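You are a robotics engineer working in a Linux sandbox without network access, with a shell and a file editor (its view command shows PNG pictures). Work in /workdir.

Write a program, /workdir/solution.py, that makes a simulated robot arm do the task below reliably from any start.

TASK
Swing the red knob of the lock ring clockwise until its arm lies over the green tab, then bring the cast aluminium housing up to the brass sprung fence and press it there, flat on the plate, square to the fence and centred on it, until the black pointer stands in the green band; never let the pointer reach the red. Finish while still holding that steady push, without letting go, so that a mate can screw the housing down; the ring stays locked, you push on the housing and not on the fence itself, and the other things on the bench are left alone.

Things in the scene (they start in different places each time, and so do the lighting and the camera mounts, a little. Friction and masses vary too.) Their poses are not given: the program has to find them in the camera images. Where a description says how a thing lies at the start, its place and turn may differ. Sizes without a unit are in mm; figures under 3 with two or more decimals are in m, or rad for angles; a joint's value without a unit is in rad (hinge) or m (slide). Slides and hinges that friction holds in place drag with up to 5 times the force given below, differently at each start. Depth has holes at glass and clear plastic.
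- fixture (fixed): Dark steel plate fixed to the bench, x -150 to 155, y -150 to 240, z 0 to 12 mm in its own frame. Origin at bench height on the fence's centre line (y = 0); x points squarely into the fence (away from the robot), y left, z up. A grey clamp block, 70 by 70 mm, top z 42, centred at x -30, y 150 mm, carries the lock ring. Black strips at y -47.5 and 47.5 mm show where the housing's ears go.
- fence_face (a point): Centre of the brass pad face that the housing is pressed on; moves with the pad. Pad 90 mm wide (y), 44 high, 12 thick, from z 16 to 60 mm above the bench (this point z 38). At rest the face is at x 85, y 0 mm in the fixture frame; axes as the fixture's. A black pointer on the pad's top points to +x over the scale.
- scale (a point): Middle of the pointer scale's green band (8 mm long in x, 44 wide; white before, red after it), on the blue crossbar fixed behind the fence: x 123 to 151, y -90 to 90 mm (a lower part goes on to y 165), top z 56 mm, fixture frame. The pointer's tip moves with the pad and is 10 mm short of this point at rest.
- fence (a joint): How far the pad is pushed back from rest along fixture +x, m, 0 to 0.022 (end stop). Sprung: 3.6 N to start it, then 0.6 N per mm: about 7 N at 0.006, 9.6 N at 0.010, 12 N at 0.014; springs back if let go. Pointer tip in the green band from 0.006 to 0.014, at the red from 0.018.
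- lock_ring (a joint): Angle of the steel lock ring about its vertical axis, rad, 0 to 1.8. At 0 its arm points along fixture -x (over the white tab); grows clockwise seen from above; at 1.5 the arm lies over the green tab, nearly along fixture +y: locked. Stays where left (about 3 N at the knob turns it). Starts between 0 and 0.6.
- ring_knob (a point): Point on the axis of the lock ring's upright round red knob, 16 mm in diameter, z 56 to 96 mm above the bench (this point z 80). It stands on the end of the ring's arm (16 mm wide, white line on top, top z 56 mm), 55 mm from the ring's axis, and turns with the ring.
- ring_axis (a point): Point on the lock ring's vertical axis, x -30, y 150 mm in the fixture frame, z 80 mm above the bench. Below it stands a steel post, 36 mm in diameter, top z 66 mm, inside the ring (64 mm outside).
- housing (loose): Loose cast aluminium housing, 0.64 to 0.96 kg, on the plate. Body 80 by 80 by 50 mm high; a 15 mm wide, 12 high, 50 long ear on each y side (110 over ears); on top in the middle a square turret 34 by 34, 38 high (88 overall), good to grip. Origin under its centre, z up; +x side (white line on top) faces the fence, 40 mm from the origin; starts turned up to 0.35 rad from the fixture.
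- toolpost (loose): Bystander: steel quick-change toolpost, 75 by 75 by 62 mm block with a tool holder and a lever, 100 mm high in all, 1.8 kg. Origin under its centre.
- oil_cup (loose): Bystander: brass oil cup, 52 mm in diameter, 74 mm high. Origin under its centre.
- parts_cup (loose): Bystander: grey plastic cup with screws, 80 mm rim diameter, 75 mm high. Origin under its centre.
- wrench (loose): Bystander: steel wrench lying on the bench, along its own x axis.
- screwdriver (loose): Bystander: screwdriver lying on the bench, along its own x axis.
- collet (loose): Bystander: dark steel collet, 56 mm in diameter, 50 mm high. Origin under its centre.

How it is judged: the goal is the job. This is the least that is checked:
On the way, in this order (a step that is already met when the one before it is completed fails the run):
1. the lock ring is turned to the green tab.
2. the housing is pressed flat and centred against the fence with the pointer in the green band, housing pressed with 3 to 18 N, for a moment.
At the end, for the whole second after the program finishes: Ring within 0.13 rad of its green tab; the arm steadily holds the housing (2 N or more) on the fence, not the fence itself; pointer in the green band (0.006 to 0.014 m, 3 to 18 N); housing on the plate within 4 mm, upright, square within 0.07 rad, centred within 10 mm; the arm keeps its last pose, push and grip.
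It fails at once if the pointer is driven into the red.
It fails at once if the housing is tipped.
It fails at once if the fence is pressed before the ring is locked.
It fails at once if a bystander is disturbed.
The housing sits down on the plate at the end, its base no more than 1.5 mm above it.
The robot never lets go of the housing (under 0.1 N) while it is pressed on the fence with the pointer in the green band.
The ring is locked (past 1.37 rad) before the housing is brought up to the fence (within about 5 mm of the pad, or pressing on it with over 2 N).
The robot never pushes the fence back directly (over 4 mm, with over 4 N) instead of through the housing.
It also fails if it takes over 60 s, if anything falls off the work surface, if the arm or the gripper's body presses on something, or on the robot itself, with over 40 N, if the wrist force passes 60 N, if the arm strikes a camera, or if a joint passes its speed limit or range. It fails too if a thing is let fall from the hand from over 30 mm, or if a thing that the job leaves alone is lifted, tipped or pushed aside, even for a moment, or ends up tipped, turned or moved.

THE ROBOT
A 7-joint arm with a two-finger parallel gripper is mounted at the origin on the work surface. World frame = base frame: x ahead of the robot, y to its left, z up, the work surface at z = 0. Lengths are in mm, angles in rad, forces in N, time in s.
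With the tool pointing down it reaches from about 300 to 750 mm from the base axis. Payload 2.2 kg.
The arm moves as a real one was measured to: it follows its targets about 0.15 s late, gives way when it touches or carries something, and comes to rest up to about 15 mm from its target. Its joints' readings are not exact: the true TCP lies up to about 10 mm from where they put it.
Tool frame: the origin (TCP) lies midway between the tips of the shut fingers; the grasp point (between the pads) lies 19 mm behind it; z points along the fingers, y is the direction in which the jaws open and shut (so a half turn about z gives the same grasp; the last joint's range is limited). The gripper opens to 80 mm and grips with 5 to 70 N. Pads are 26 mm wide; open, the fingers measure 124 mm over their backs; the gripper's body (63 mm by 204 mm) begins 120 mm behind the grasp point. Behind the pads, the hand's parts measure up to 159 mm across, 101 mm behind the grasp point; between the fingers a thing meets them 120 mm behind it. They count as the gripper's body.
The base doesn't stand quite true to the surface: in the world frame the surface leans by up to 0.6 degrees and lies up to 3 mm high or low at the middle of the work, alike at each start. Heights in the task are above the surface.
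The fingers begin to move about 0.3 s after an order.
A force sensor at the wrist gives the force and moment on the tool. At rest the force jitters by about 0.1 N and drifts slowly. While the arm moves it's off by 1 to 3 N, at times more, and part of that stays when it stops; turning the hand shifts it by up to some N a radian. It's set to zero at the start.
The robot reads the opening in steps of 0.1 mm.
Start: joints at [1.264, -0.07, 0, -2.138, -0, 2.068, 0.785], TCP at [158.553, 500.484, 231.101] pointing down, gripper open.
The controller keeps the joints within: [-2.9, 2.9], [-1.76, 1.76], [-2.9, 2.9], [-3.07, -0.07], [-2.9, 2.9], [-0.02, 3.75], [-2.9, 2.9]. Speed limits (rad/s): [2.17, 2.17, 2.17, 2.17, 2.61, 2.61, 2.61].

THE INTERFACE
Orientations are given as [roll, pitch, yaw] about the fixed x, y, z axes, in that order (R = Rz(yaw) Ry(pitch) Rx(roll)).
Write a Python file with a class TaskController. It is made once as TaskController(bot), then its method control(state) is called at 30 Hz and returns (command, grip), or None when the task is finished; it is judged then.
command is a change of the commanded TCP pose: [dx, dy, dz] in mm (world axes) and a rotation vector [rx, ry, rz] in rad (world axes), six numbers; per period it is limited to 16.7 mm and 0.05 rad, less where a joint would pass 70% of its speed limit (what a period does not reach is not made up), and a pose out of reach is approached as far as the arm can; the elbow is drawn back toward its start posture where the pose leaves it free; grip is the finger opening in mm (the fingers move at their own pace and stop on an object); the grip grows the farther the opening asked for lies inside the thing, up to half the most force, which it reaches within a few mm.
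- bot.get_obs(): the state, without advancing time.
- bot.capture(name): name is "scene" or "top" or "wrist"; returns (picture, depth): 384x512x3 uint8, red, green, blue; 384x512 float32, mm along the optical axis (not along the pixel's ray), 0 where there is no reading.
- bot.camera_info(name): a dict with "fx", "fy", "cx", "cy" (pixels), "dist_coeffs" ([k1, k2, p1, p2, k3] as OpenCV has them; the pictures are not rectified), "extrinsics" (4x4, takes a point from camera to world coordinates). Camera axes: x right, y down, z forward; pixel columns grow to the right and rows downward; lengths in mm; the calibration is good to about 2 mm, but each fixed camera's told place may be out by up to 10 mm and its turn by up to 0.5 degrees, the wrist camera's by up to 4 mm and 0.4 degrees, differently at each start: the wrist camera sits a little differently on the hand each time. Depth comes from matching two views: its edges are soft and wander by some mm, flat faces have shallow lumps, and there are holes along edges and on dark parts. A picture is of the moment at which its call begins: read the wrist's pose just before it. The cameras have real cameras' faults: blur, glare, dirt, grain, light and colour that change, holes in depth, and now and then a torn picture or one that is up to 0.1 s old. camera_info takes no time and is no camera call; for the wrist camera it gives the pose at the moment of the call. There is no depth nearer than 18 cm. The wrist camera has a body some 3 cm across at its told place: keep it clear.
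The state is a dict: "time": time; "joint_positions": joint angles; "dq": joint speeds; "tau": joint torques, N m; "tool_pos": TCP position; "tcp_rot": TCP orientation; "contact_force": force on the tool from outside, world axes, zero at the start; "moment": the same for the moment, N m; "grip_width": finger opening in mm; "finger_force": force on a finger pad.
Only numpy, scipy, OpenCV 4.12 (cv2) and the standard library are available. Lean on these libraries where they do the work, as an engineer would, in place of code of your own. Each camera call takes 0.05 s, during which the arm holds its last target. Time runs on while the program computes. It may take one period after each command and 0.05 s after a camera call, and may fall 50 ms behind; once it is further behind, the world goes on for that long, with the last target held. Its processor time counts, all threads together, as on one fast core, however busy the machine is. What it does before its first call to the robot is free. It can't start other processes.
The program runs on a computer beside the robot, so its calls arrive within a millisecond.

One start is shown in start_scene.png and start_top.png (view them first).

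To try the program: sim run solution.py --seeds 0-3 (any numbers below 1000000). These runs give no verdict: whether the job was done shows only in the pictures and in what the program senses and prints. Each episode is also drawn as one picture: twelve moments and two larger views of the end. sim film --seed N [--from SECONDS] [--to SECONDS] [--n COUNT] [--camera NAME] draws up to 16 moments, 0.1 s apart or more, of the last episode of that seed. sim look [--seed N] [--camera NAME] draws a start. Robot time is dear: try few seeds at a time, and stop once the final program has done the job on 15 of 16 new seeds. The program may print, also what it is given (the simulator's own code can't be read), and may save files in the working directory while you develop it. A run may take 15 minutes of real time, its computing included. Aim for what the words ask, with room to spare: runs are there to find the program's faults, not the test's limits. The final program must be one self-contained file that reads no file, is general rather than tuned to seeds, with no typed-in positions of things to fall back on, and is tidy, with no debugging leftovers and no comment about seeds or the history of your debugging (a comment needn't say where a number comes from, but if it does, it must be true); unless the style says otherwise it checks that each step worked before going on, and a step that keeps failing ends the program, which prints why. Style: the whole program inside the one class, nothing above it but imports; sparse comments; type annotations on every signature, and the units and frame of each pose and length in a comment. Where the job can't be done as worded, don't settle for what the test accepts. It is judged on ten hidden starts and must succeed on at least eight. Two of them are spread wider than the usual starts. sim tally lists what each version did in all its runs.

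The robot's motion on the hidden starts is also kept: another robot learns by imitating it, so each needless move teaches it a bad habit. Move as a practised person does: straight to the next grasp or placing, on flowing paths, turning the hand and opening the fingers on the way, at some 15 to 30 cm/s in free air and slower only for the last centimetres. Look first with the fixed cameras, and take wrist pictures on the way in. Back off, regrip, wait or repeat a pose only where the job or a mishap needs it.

View /workdir/start_scene.png

View /workdir/start_top.png

```bash
cd /workdir; ls -la; sim --help; sim run --help; sim look --help; sim film --help; nproc; python3 -V
```

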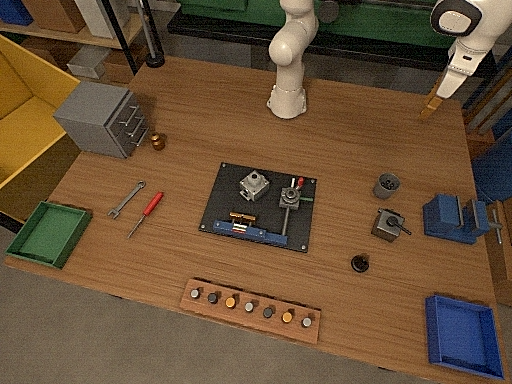

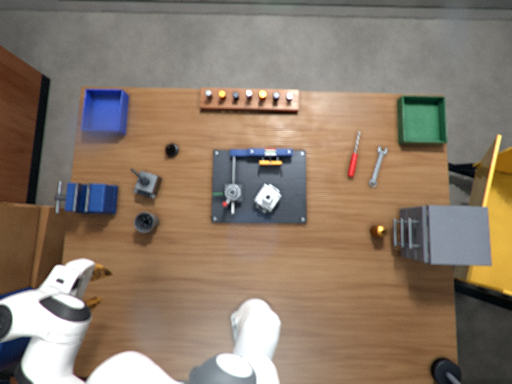

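```text
total 696
drwxr-xr-x  3 agent agent   4096 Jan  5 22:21 .
drwxr-xr-x 23 root  root    4096 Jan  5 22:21 ..
drwxr-xr-x  2 agent agent   4096 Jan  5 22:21 pics
-rw-r--r--  1 agent agent 418959 Jan  1  1970 start_scene.png
-rw-r--r--  1 agent agent 277877 Jan  1  1970 start_top.png
usage: sim [-h] {run,look,film,tally} ...

positional arguments:
  {run,look,film,tally}

options:
  -h, --help            show this help message and exit
usage: sim run [-h] [--seeds SEEDS] [--film] program

positional arguments:
  program

options:
  -h, --help     show this help message and exit
  --seeds SEEDS
  --film
usage: sim look [-h] [--seed SEED] [--camera CAMERA]

options:
  -h, --help       show this help message and exit
  --seed SEED
  --camera CAMERA
usage: sim film [-h] [--seed SEED] [--from START] [--to STOP] [--n N]
                [--camera CAMERA]

options:
  -h, --help       show this help message and exit
  --seed SEED
  --from START
  --to STOP
  --n N
  --camera CAMERA
4
Python 3.13.15
```

```bash
cd /workdir; mkdir -p d; cat > dump.py <<'E'
import numpy as np, pickle, os, time
class TaskController:
    def __init__(s, bot): s.bot=bot
    def control(s, st):
        d={'st':st}
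        for n in ['top','scene','wrist']:
            d[n]=(s.bot.camera_info(n),[s.bot.capture(n) for _ in range(2)])
        pickle.dump(d,open('/workdir/d/s_%d.pkl'%time.time_ns(),'wb'))
        print(st)
        for n in ['top','scene','wrist']: print(n,d[n][0])
        return None
E
time sim run dump.py --seeds 0-7 | cut -c1-1200 | head -70; ls d pics; python3 -c "import matplotlib, cv2, scipy"
```

```text
seed 0: ran (1.6 s)
  peaks (forces smoothed over 0.04 s; joint_speed as a share of its limit): {'wrist_N': 0.04, 'joint_speed': 0.0}
  printed:
    {'time': 0.0, 'joint_positions': array([ 1.26398659e+00, -6.69238095e-02,  2.59637546e-05, -2.13776694e+00,
           -2.96375455e-07,  2.06797652e+00,  7.85025319e-01]), 'dq': array([-1.43798971e-03, -8.11108463e-04, -1.18243177e-03, -8.56311320e-05,
            4.96400737e-04,  1.82177333e-03,  2.61437302e-04]), 'tau': array([ 1.05777957e-01, -2.86133362e+01,  1.32100330e-01,  2.30965503e+01,
            5.63416254e-01,  2.46882209e+00, -1.69035329e-02]), 'tool_pos': array([158.49484266, 500.32229953, 229.54225929]), 'tcp_rot': array([3.14159058e+00, 2.86661348e-03, 1.26398731e+00]), 'contact_force': array([0., 0., 0.]), 'moment': array([-0.00146942, -0.00095048, -0.00221025]), 'finger_force': 0.0, 'grip_width': 80.514}
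    top {'fx': 293.08000000000004, 'fy': 293.168, 'cx': 257.48400000000004, 'cy': 186.324, 'dist_coeffs': array([-0.0326 ,  0.03686, -0.00016, -0.00024, -0.01284]), 'extrinsics': array([[-1.01890842e-02, -9.92012634e-01,  1.25726354e-01,
             3.78823963e+02],
           [-9.99945000e-01,  9.79561552e-03, -3.74741968e-03,
            -1.45366965e+01],
           [ 2.48592064e-03, -1.25757622e-01, -9.92057882e-01,
             1.20756253e+03],
           [ 0.00000000e+00,  0.00000000e+00,  0.00000000e+00,
             1.00000000e+00]])}
    scene {'fx': 278.93333333333334, 'fy': 278.93333333333334, 'cx': 255.76666666666668, 'cy': 191.76666666666668, 'dist_coeffs': array([0., 0., 0., 0., 0.]), 'extrinsics': array([[-2.43441243e-01,  8.47657056e-01, -4.71395669e-01,
             9.73403925e+02],
           [ 9.69891808e-01,  2.16157534e-01, -1.12186455e-01,
             1.08809387e+02],
           [ 6.80008502e-03, -4.84513608e-01, -8.74757293e-01,
             9.41044900e+02],
           [ 0.00000000e+00,  0.00000000e+00,  0.00000000e+00,
             1.00000000e+00]])}
    wrist {'fx': 274.016, 'fy': 271.856, 'cx': 255.5, 'cy': 191.5, 'dist_coeffs': array([-0.1879,  0.02  ,  0.    ,  0.    ,  0.    ]), 'extrinsics': array([[ 9.53280909e-01, -2.93082845e-01, -7.31980529e-02,
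             1.73836637e+02],
           [-3.02085006e-01, -9.25190207e-01, -2.29712275e-01,
             5.69859949e+02],
           [-3.97394606e-04,  2.41092361e-01, -9.70502095e-01,
             4.14098889e+02],
           [ 0.00000000e+00,  0.00000000e+00,  0.00000000e+00,
             1.00000000e+00]])}
seed 1: ran (1.6 s)
  peaks (forces smoothed over 0.04 s; joint_speed as a share of its limit): {'wrist_N': 0.04, 'joint_speed': 0.0}
  printed:
    {'time': 0.0, 'joint_positions': array([ 1.26400292e+00, -6.69088442e-02,  3.19064257e-06, -2.13778320e+00,
            4.31654273e-06,  2.06801971e+00,  7.84993043e-01]), 'dq': array([-0.00124093, -0.00031064,  0.00138862,  0.00108018,  0.00066556,
            0.00079887,  0.00064752]), 'tau': array([ 1.13890498e-01, -2.85529712e+01,  1.61119993e-01,  2.31684081e+01,
            6.17188642e-01,  2.49200649e+00, -1.78486867e-02]), 'tool_pos': array([158.49839499, 500.32647706, 229.5306312 ]), 'tcp_rot': array([-3.14158906e+00,  2.85464041e-03,  1.26401100e+00]), 'contact_force': array([0., 0., 0.]), 'moment': array([ 0.00218109, -0.00499024,  0.00147641]), 'finger_force': 0.0, 'grip_width': 80.514}
    top {'fx': 293.08000000000004, 'fy': 293.168, 'cx': 257.48400000000004, 'cy': 186.324, 'dist_coeffs': array([-0.0326 ,  0.03686, -0.00016, -0.00024, -0.01284]), 'extrinsics': array([[-1.98591985e-02, -9.90616299e-01,  1.35221896e-01,
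             3.56268166e+02],
           [-9.99789344e-01,  2.03778073e-02,  2.45206537e-03,
            -2.43777297e+00],
           [-5.18458166e-03, -1.35144715e-01, -9.90812306e-01,
             1.22530508e+03],
           [ 0.00000000e+00,  0.00000000e+00,  0.00000000e+00,
             1.00000000e+00]])}
    scene {'fx': 278.93333333333334, 'fy': 278.93333333333334, 'cx': 255.76666666666668, 'cy': 191.76666666666668, 'dist_coeffs': array([0., 0., 0., 0., 0.]), 'extrinsics': array([[-1.82872663e-01,  8.55210796e-01, -4.84945443e-01,
             9.78170937e+02],
           [ 9.83121353e-01,  1.61822613e-01, -8.53571782e-02,
             8.85250852e+01],
           [ 5.47675825e-03, -4.92369715e-01, -8.70368927e-01,
             8.98884962e+02],
           [ 0.00000000e+00,  0.00000000e+00,  0.00000000e+00,
             1.00000000e+00]])}
    wrist {'fx': 274.016, 'fy': 271.856, 'cx': 255.5, 'cy': 191.5, 'dist_coeffs': array([-0.1879,  0.02  ,  0.    ,  0.    ,  0.    ]), 'extrinsics': array([[ 9.53280909e-01, -2.93082845e-01, -7.31980529e-02,
             1.73834642e+02],
           [-3.02085006e-01, -9.25190207e-01, -2.29712275e-01,
             5.69860768e+02],
           [-3.97394606e-04,  2.41092361e-01, -9.70502095e-01,
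             4.14105302e+02],
           [ 0.00000000e+00,  0.00000000e+00,  0.00000000e+00,
             1.00000000e+00]])}
seed 2: ran (1.6 s)
  peaks (forces smoothed over 0.04 s; joint_speed as a share of its limit): {'wrist_N': 0.04, 'joint_speed': 0.0}
  printed:
    {'time': 0.0, 'joint_positions': array([ 1.26402490e+00, -6.69082852e-02,  1.36931962e-05, -2.13776847e+00,
           -1.34496967e-05,  2.06803281e+00,  7.85003925e-01]), 'dq': array([ 0.00074966,  0.00022703,  0.00074122, -0.00106807,  0.0004992 ,
            0.00011126,  0.00023095]), 'tau': array([  0.10468895, -28.60837938,   0.07089971,  23.09589183,
             0.57995389,   2.47291898,  -0.08219784]), 'tool_pos': array([158.48926852, 500.34015895, 229.53830938]), 'tcp_rot': array([3.14157992e+00, 2.82736704e-03, 1.26404105e+00]), 'contact_force': array([0., 0., 0.]), 'moment': array([ 0.0005493 ,  0.00286574, -0.00156079]), 'finger_force': 0.0, 'grip_width': 80.514}
    top {'fx': 293.08000000000004, 'fy': 293.168, 'cx': 257.48400000000004, 'cy': 186.324, 'dist_coeffs': array([-0.0326 ,  0.03686, -0.00016, -0.00024, -0.01284]), 'extrinsics': array([[ 1.37150622e-02, -9.91111265e-01,  1.32326707e-01,
d:
s_1799188088203722976.pkl
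s_1799188088574346006.pkl
s_1799188088864792624.pkl
s_1799188088879447253.pkl
s_1799188094084586560.pkl
s_1799188094429744451.pkl
s_1799188095154405128.pkl
s_1799188095257593545.pkl

pics:

real	0m12.878s
user	0m0.038s
sys	0m0.000s
Traceback (most recent call last):
  File "<string>", line 1, in <module>
    import matplotlib, cv2, scipy
ModuleNotFoundError: No module named 'matplotlib'
```

```bash
cd /workdir; cat > v.py <<'E'
import numpy as np, pickle, glob, cv2
def cloud(info, depth):
    K=np.array([[info['fx'],0,info['cx']],[0,info['fy'],info['cy']],[0,0,1]])
    u,v=np.meshgrid(np.arange(512),np.arange(384))
    p=cv2.undistortPointsIter(np.stack([u,v],-1).reshape(-1,1,2).astype(np.float32),K,np.array(info['dist_coeffs']),None,None,(3,30,1e-6)).reshape(384,512,2)
    P=np.dstack([p,np.ones((384,512))])*depth[...,None]
    E=info['extrinsics']
    return P@E[:3,:3].T+E[:3,3]
if __name__=='__main__':
    rows=[]
    for f in sorted(glob.glob('d/s_*.pkl')):
        d=pickle.load(open(f,'rb')); r=[]
        for n in ['top','scene']:
            info,c=d[n]; im,de=c[0]; P=cloud(info,de)
            e=np.linalg.inv(info['extrinsics'])@[530,0,0,1]; u=int(e[0]/e[2]*info['fx']+info['cx']); v=int(e[1]/e[2]*info['fy']+info['cy'])
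            h=cv2.applyColorMap(np.clip((P[...,2]+20)*2,0,255).astype(np.uint8),cv2.COLORMAP_TURBO); h[de==0]=0
            for a in (im[...,::-1],h): r.append(cv2.resize(a[v-60:v+60,u-80:u+80],None,fx=3,fy=3,interpolation=cv2.INTER_CUBIC))
        rows.append(np.hstack(r))
    cv2.imwrite('a.png',np.vstack(rows[:4])); cv2.imwrite('b.png',np.vstack(rows[4:8]))
E
python3 v.py
```

View /workdir/a.png

View /workdir/b.png

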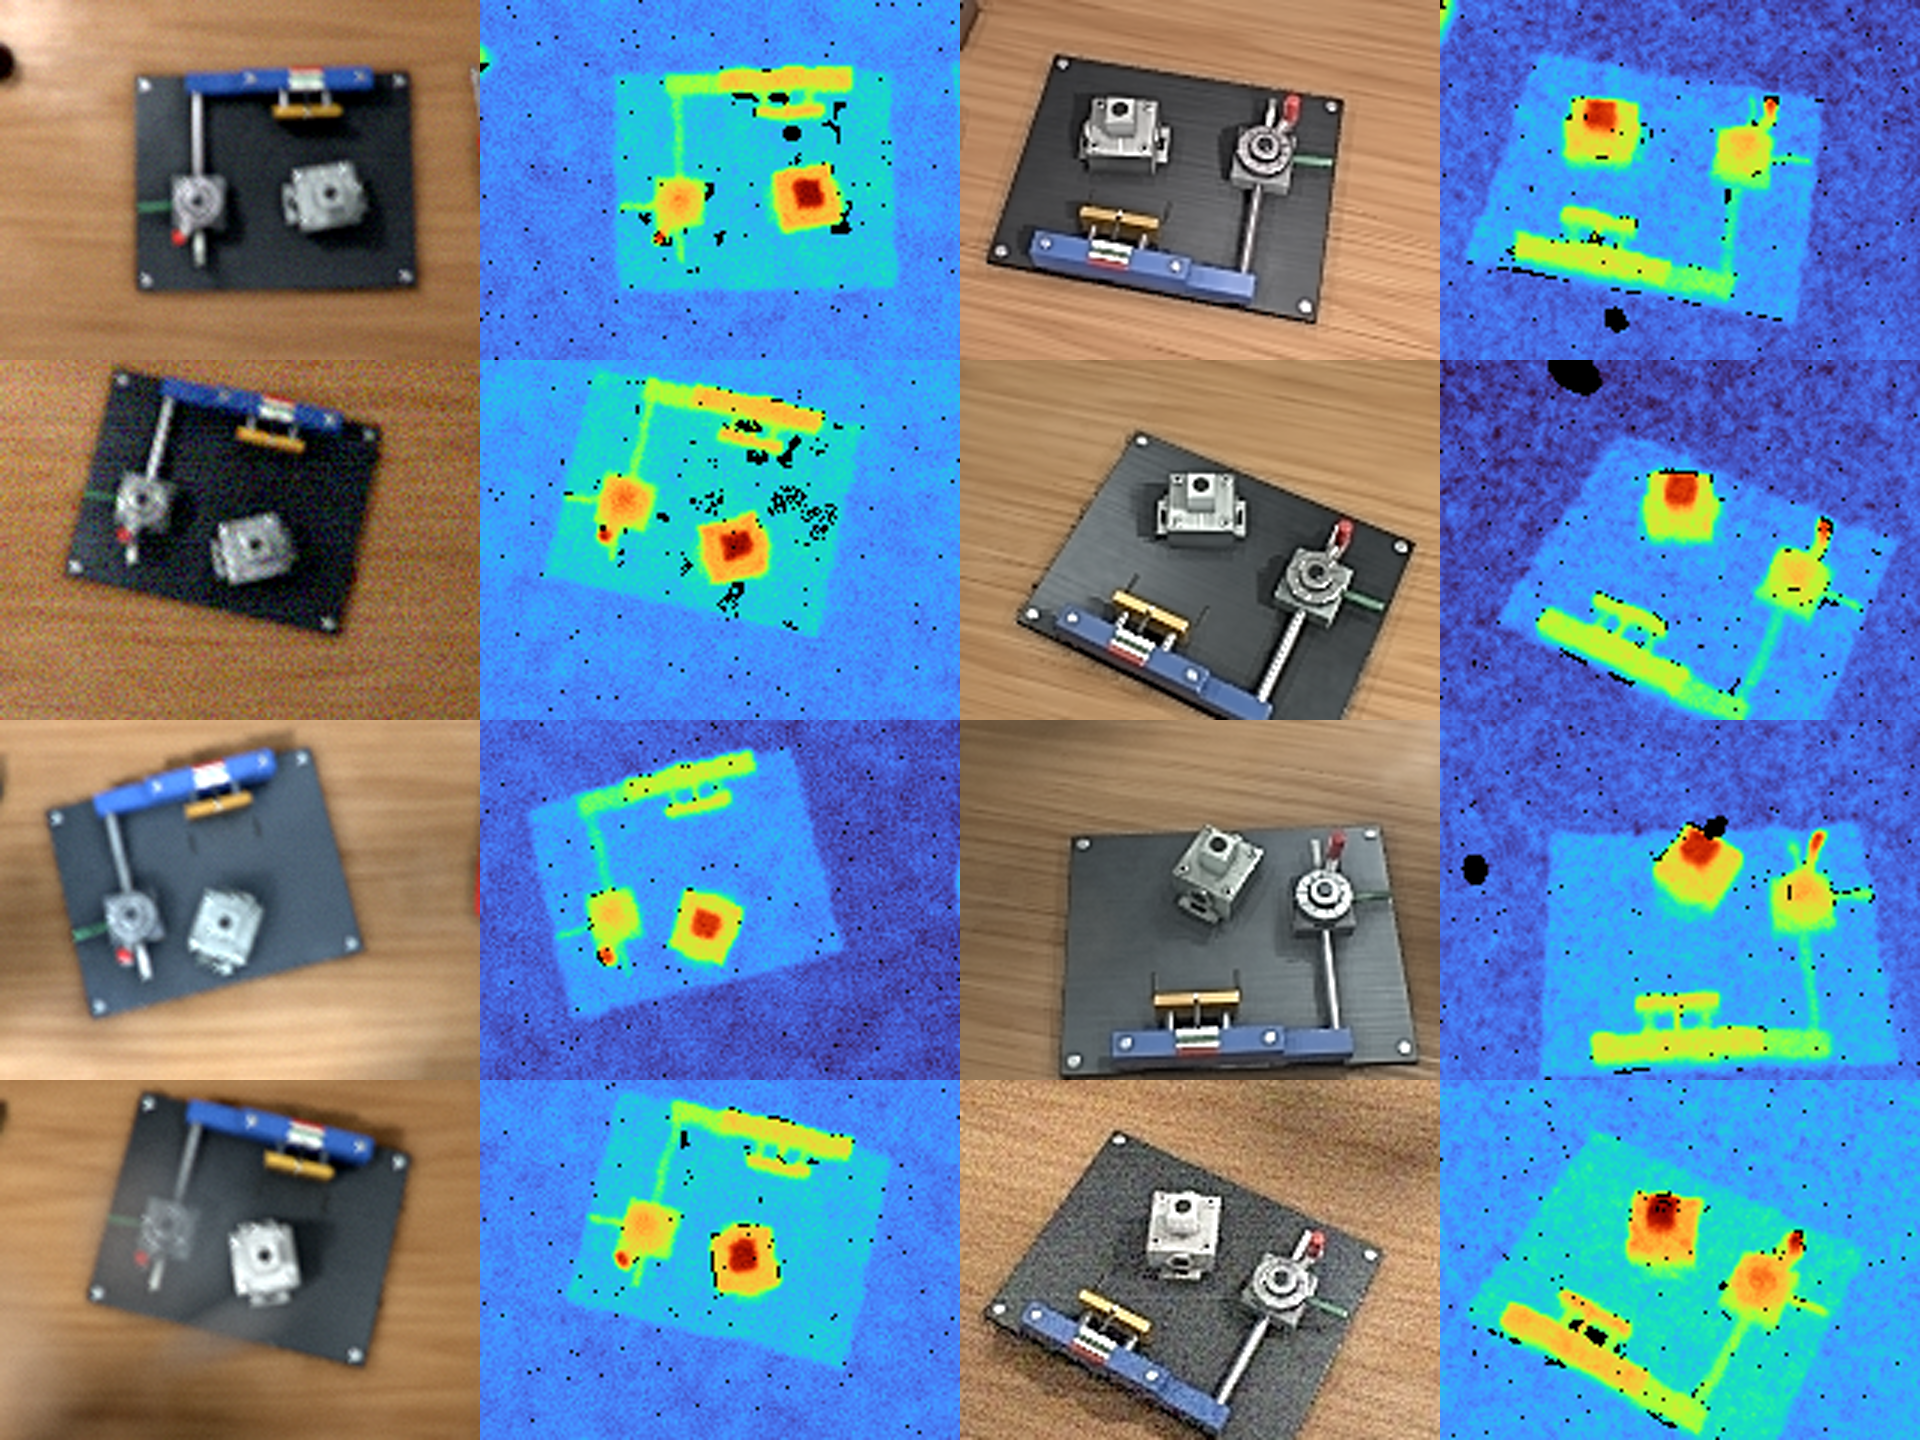

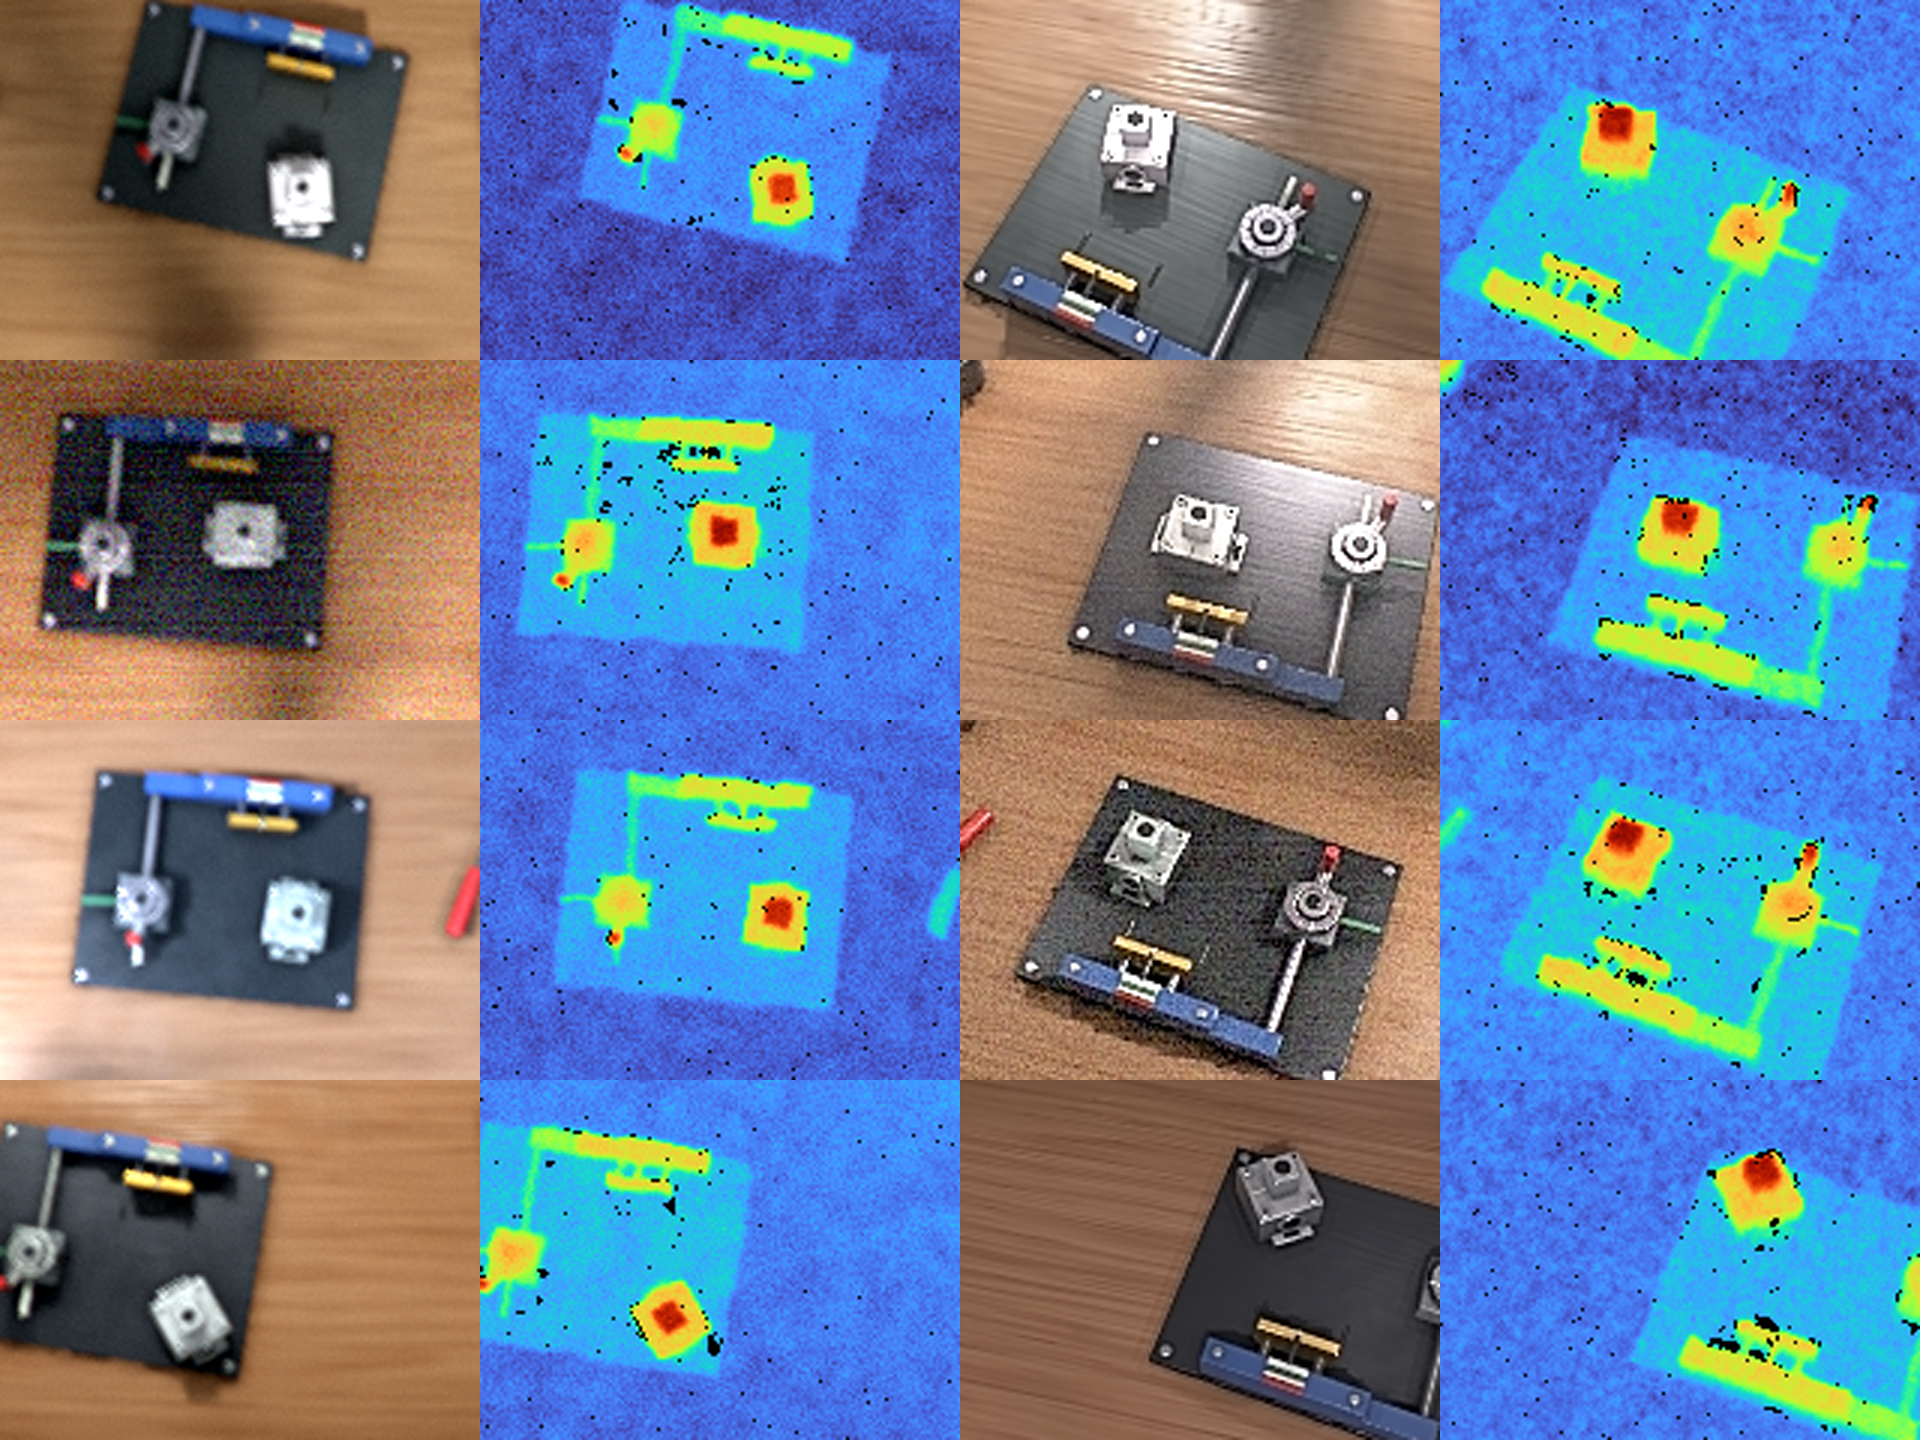

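```bash
cd /workdir; cat > probe.py <<'E'
import numpy as np, pickle, time, cv2
from scipy.spatial.transform import Rotation as Rot
def cloud(info, depth):
    K=np.array([[info['fx'],0,info['cx']],[0,info['fy'],info['cy']],[0,0,1]])
    u,v=np.meshgrid(np.arange(512),np.arange(384))
    p=cv2.undistortPoints(np.stack([u,v],-1).reshape(-1,1,2).astype(np.float32),K,np.array(info['dist_coeffs'])).reshape(384,512,2)
    P=np.dstack([p,np.ones((384,512))])*depth[...,None]
    E=info['extrinsics']
    return P@E[:3,:3].T+E[:3,3]
BOX=[(-150,155,-150,240,12),(-65,5,115,185,48),(123,151,-90,90,56),(123,151,90,165,40),(85,97,-45,45,60)]
def coarse(info,de):
    P=cloud(info,de)[de>0]
    P=P[(P[:,0]>200)&(P[:,0]<900)&(abs(P[:,1])<500)]
    B=P[::7]; m=abs(B[:,2])<30; c=np.array([0,0,np.median(B[m,2])]); A=np.c_[B[:,:2],np.ones(len(B))]
    for t in (10,6,4,4):
        m=abs(B[:,2]-A@c)<t; c=np.linalg.lstsq(A[m],B[m,2],rcond=None)[0]
    h=P[:,2]-P[:,:2]@c[:2]-c[2]
    i=((P[:,0]-200)//5).astype(int)*200+((P[:,1]+500)//5).astype(int)
    n=np.bincount(i,minlength=28000).reshape(140,200).astype(np.float32); s=np.bincount(i,np.clip(h,0,110),28000).reshape(140,200).astype(np.float32)
    H=cv2.GaussianBlur(s,(0,0),.7)/(cv2.GaussianBlur(n,(0,0),.7)+1e-6)
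    Hp=np.pad(np.minimum(H,60),60)
    g=(np.mgrid[-60:61,-60:61]*5.)
    best=(-1,)
    for a in np.arange(-.8,.81,.04):
        x=g[0]*np.cos(a)+g[1]*np.sin(a); y=-g[0]*np.sin(a)+g[1]*np.cos(a); T=np.zeros(x.shape,np.float32)
        for b in BOX: T[(x>b[0])&(x<b[1])&(y>b[2])&(y<b[3])]=b[4]
        _,v,_,l=cv2.minMaxLoc(cv2.matchTemplate(Hp,T,cv2.TM_CCOEFF_NORMED))
        best=max(best,(v,202.5+5*l[1],-497.5+5*l[0],a))
    X,Y=np.mgrid[202.5:900:5,-497.5:500:5]; a=best[3]
    x=(X-best[1])*np.cos(a)+(Y-best[2])*np.sin(a); y=-(X-best[1])*np.sin(a)+(Y-best[2])*np.cos(a)
    S=cv2.blur(H,(7,7))*((abs(x)<150)&(y>-150)&(y<120)); k=np.unravel_index(S.argmax(),S.shape)
    return best,(X[k],Y[k],S[k],x[k],y[k]),c
class TaskController:
    def __init__(s, bot): s.bot=bot; s.g=s.run(); s.log=[]; s.shots=[]
    def control(s, st):
        s.st=st
        r=next(s.g,None)
        s.log.append((st,s.p.copy(),s.yaw))
        if r is None: pickle.dump((s.shots,s.log,s.c),open('/workdir/d/p_%d_%d.pkl'%(s.c[0][1],s.c[0][2]),'wb'))
        return r
    def shot(s,n):
        i=s.bot.camera_info(n); o=s.bot.get_obs(); s.shots.append((n,i,*s.bot.capture(n),o)); return s.shots[-1]
    def go(s,p,yaw,T,w=15):
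        p0,y0=s.p.copy(),s.yaw; n=int(T*30)
        for k in range(1,n+w+1):
            u=min(k/n,1); u=u*u*(3-2*u); q=p0+(np.array(p)-p0)*u; y=y0+(yaw-y0)*u
            c=np.r_[q-s.p,0,0,y-s.yaw]; s.p=q; s.yaw=y
            yield c,s.grip
    def run(s):
        s.p=s.st['tool_pos'].copy(); s.yaw=s.st['tcp_rot'][2]; s.grip=45
        _,i,im,de,_=s.shot('top'); s.shot('scene'); s.c=coarse(i,de); print(s.c)
        (_,x,y,a),h,_=s.c
        F=lambda u,v,z:[x+u*np.cos(a)-v*np.sin(a),y+u*np.sin(a)+v*np.cos(a),z]
        yield from s.go(F(-80,180,150),a+1.27,2,30); s.shot('wrist')
        yield from s.go(F(-30,205,125),a,1.5,30); s.shot('wrist')
        s.grip=65
        yield from s.go([h[0],h[1]+80,150],a,1,30); s.shot('wrist')
        yield from s.go([h[0],h[1],130],a,1,30); s.shot('wrist')
        yield from s.go(F(50,0,125),a,1,30); s.shot('wrist')
        yield from s.go(F(70,0,125),a,2,15)
        yield from s.go(F(50,0,125),a,2,15)
E
python3 - <<'E'
from probe import *
import glob
np.set_printoptions(precision=3,suppress=True)
for f in sorted(glob.glob('d/s_*')):
    d=pickle.load(open(f,'rb'))
    for n in ['top','scene']:
        t=time.time(); r=coarse(d[n][0],d[n][1][0][1]); print(n,*[np.array(x) for x in r],round(time.time()-t,2))
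E
sim run probe.py --seeds 0-3
```

```text
top [  0.774 532.5   -82.5     0.04 ] [ 507.5   -112.5     93.283  -26.18   -28.976] [ 0.004 -0.006  0.464] 0.11
scene [  0.776 527.5   -77.5     0.04 ] [ 502.5   -107.5     90.78   -26.18   -28.976] [ 0.008 -0.004 -9.9  ] 0.1
top [  0.761 577.5   -22.5    -0.2  ] [517.5   -17.5    89.283 -59.797  -7.02 ] [ 0.01  -0.    -0.165] 0.1
scene [  0.768 557.5   -12.5    -0.2  ] [497.5   -12.5    92.994 -58.804 -11.92 ] [  0.005   0.007 -10.382] 0.1
top [  0.731 572.5    12.5     0.2  ] [492.5    22.5    90.896 -76.419  25.694] [ 0.003  0.007 -8.794] 0.1
scene [  0.737 577.5    -2.5     0.2  ] [497.5    12.5    92.132 -75.425  30.595] [ 0.007  0.003 -7.818] 0.1
top [  0.777 567.5   -52.5    -0.24 ] [532.5   -27.5    91.96  -39.939  15.964] [ 0.005  0.001 -1.151] 0.1
scene [  0.788 547.5   -57.5    -0.24 ] [512.5   -32.5    90.234 -39.939  15.964] [-0.     0.005  7.216] 0.1
top [  0.645 602.5   -62.5    -0.2  ] [517.5   -82.5    92.735 -79.332 -36.488] [  0.004  -0.    -10.864] 0.1
scene [  0.637 592.5   -62.5    -0.24 ] [507.5   -82.5    94.397 -77.81  -39.631] [ 0.001 -0.    -0.287] 0.1
top [  0.805 542.5    32.5    -0.04 ] [537.5    -2.5    92.573  -3.596 -35.172] [ 0.007 -0.008 -4.504] 0.1
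scene [  0.809 542.5    32.5    -0.04 ] [537.5    -2.5    94.253  -3.596 -35.172] [  0.01    0.    -10.887] 0.1
top [  0.801 542.5   -17.5    -0.12 ] [507.5   -72.5    91.767 -28.164 -58.794] [ 0.005 -0.    -6.819] 0.1
scene [  0.796 542.5   -22.5    -0.12 ] [502.5   -77.5    91.457 -33.128 -59.393] [ 0.001 -0.004  1.096] 0.1
top [  0.715 537.5   127.5    -0.12 ] [442.5    67.5    89.082 -87.134 -70.941] [ 0.011 -0.002 -6.371] 0.1
scene [  0.711 527.5   132.5    -0.12 ] [432.5    72.5    93.161 -87.134 -70.941] [ 0.001  0.002 -1.475] 0.1
seed 0: ran (18.21 s, 0.06 s of it while the program computed)
  peaks (forces smoothed over 0.04 s; joint_speed as a share of its limit): {'wrist_N': 1.6, 'joint_speed': 0.46}
  printed:
    ((0.7765569686889648, 567.5, -52.5, np.float64(-0.23999999999999955)), (np.float64(532.5), np.float64(-27.5), np.float32(91.9599), np.float64(-39.93939478049939), np.float64(15.963857446351044)), array([ 4.62464875e-03,  6.02138137e-04, -1.15134295e+00]))
seed 1: ran (18.22 s, 0.07 s of it while the program computed)
  peaks (forces smoothed over 0.04 s; joint_speed as a share of its limit): {'wrist_N': 1.41, 'joint_speed': 0.48}
  printed:
    ((0.7312986254692078, 572.5, 12.5, np.float64(0.20000000000000084)), (np.float64(492.5), np.float64(22.5), np.float32(90.896385), np.float64(-76.41863291934871), np.float64(25.69421224201738)), array([ 3.01325386e-03,  6.94860840e-03, -8.79392779e+00]))
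seed 2: ran (18.21 s, 0.06 s of it while the program computed)
  peaks (forces smoothed over 0.04 s; joint_speed as a share of its limit): {'wrist_N': 1.57, 'joint_speed': 0.46}
  printed:
    ((0.7611913084983826, 577.5, -22.5, np.float64(-0.1999999999999995)), (np.float64(517.5), np.float64(-17.5), np.float32(89.28333), np.float64(-59.7973413244498), np.float64(-7.019826958497435)), array([ 9.95990131e-03, -7.93003963e-05, -1.64922740e-01]))
seed 3: ran (18.2 s, 0.05 s of it while the program computed)
  peaks (forces smoothed over 0.04 s; joint_speed as a share of its limit): {'wrist_N': 1.52, 'joint_speed': 0.47}
  printed:
    ((0.774275541305542, 532.5, -82.5, np.float64(0.0400000000000007)), (np.float64(507.5), np.float64(-112.5), np.float32(93.283104), np.float64(-26.179682692123496), np.float64(-28.976269845163465)), array([ 0.00411325, -0.00626577,  0.46405791]))
seed 0 drawn, picture: /workdir/pics/film_12_0.png
seed 1 drawn, picture: /workdir/pics/film_12_1.png
seed 2 drawn, picture: /workdir/pics/film_12_2.png
seed 3 drawn, picture: /workdir/pics/film_12_3.png
4 run
```

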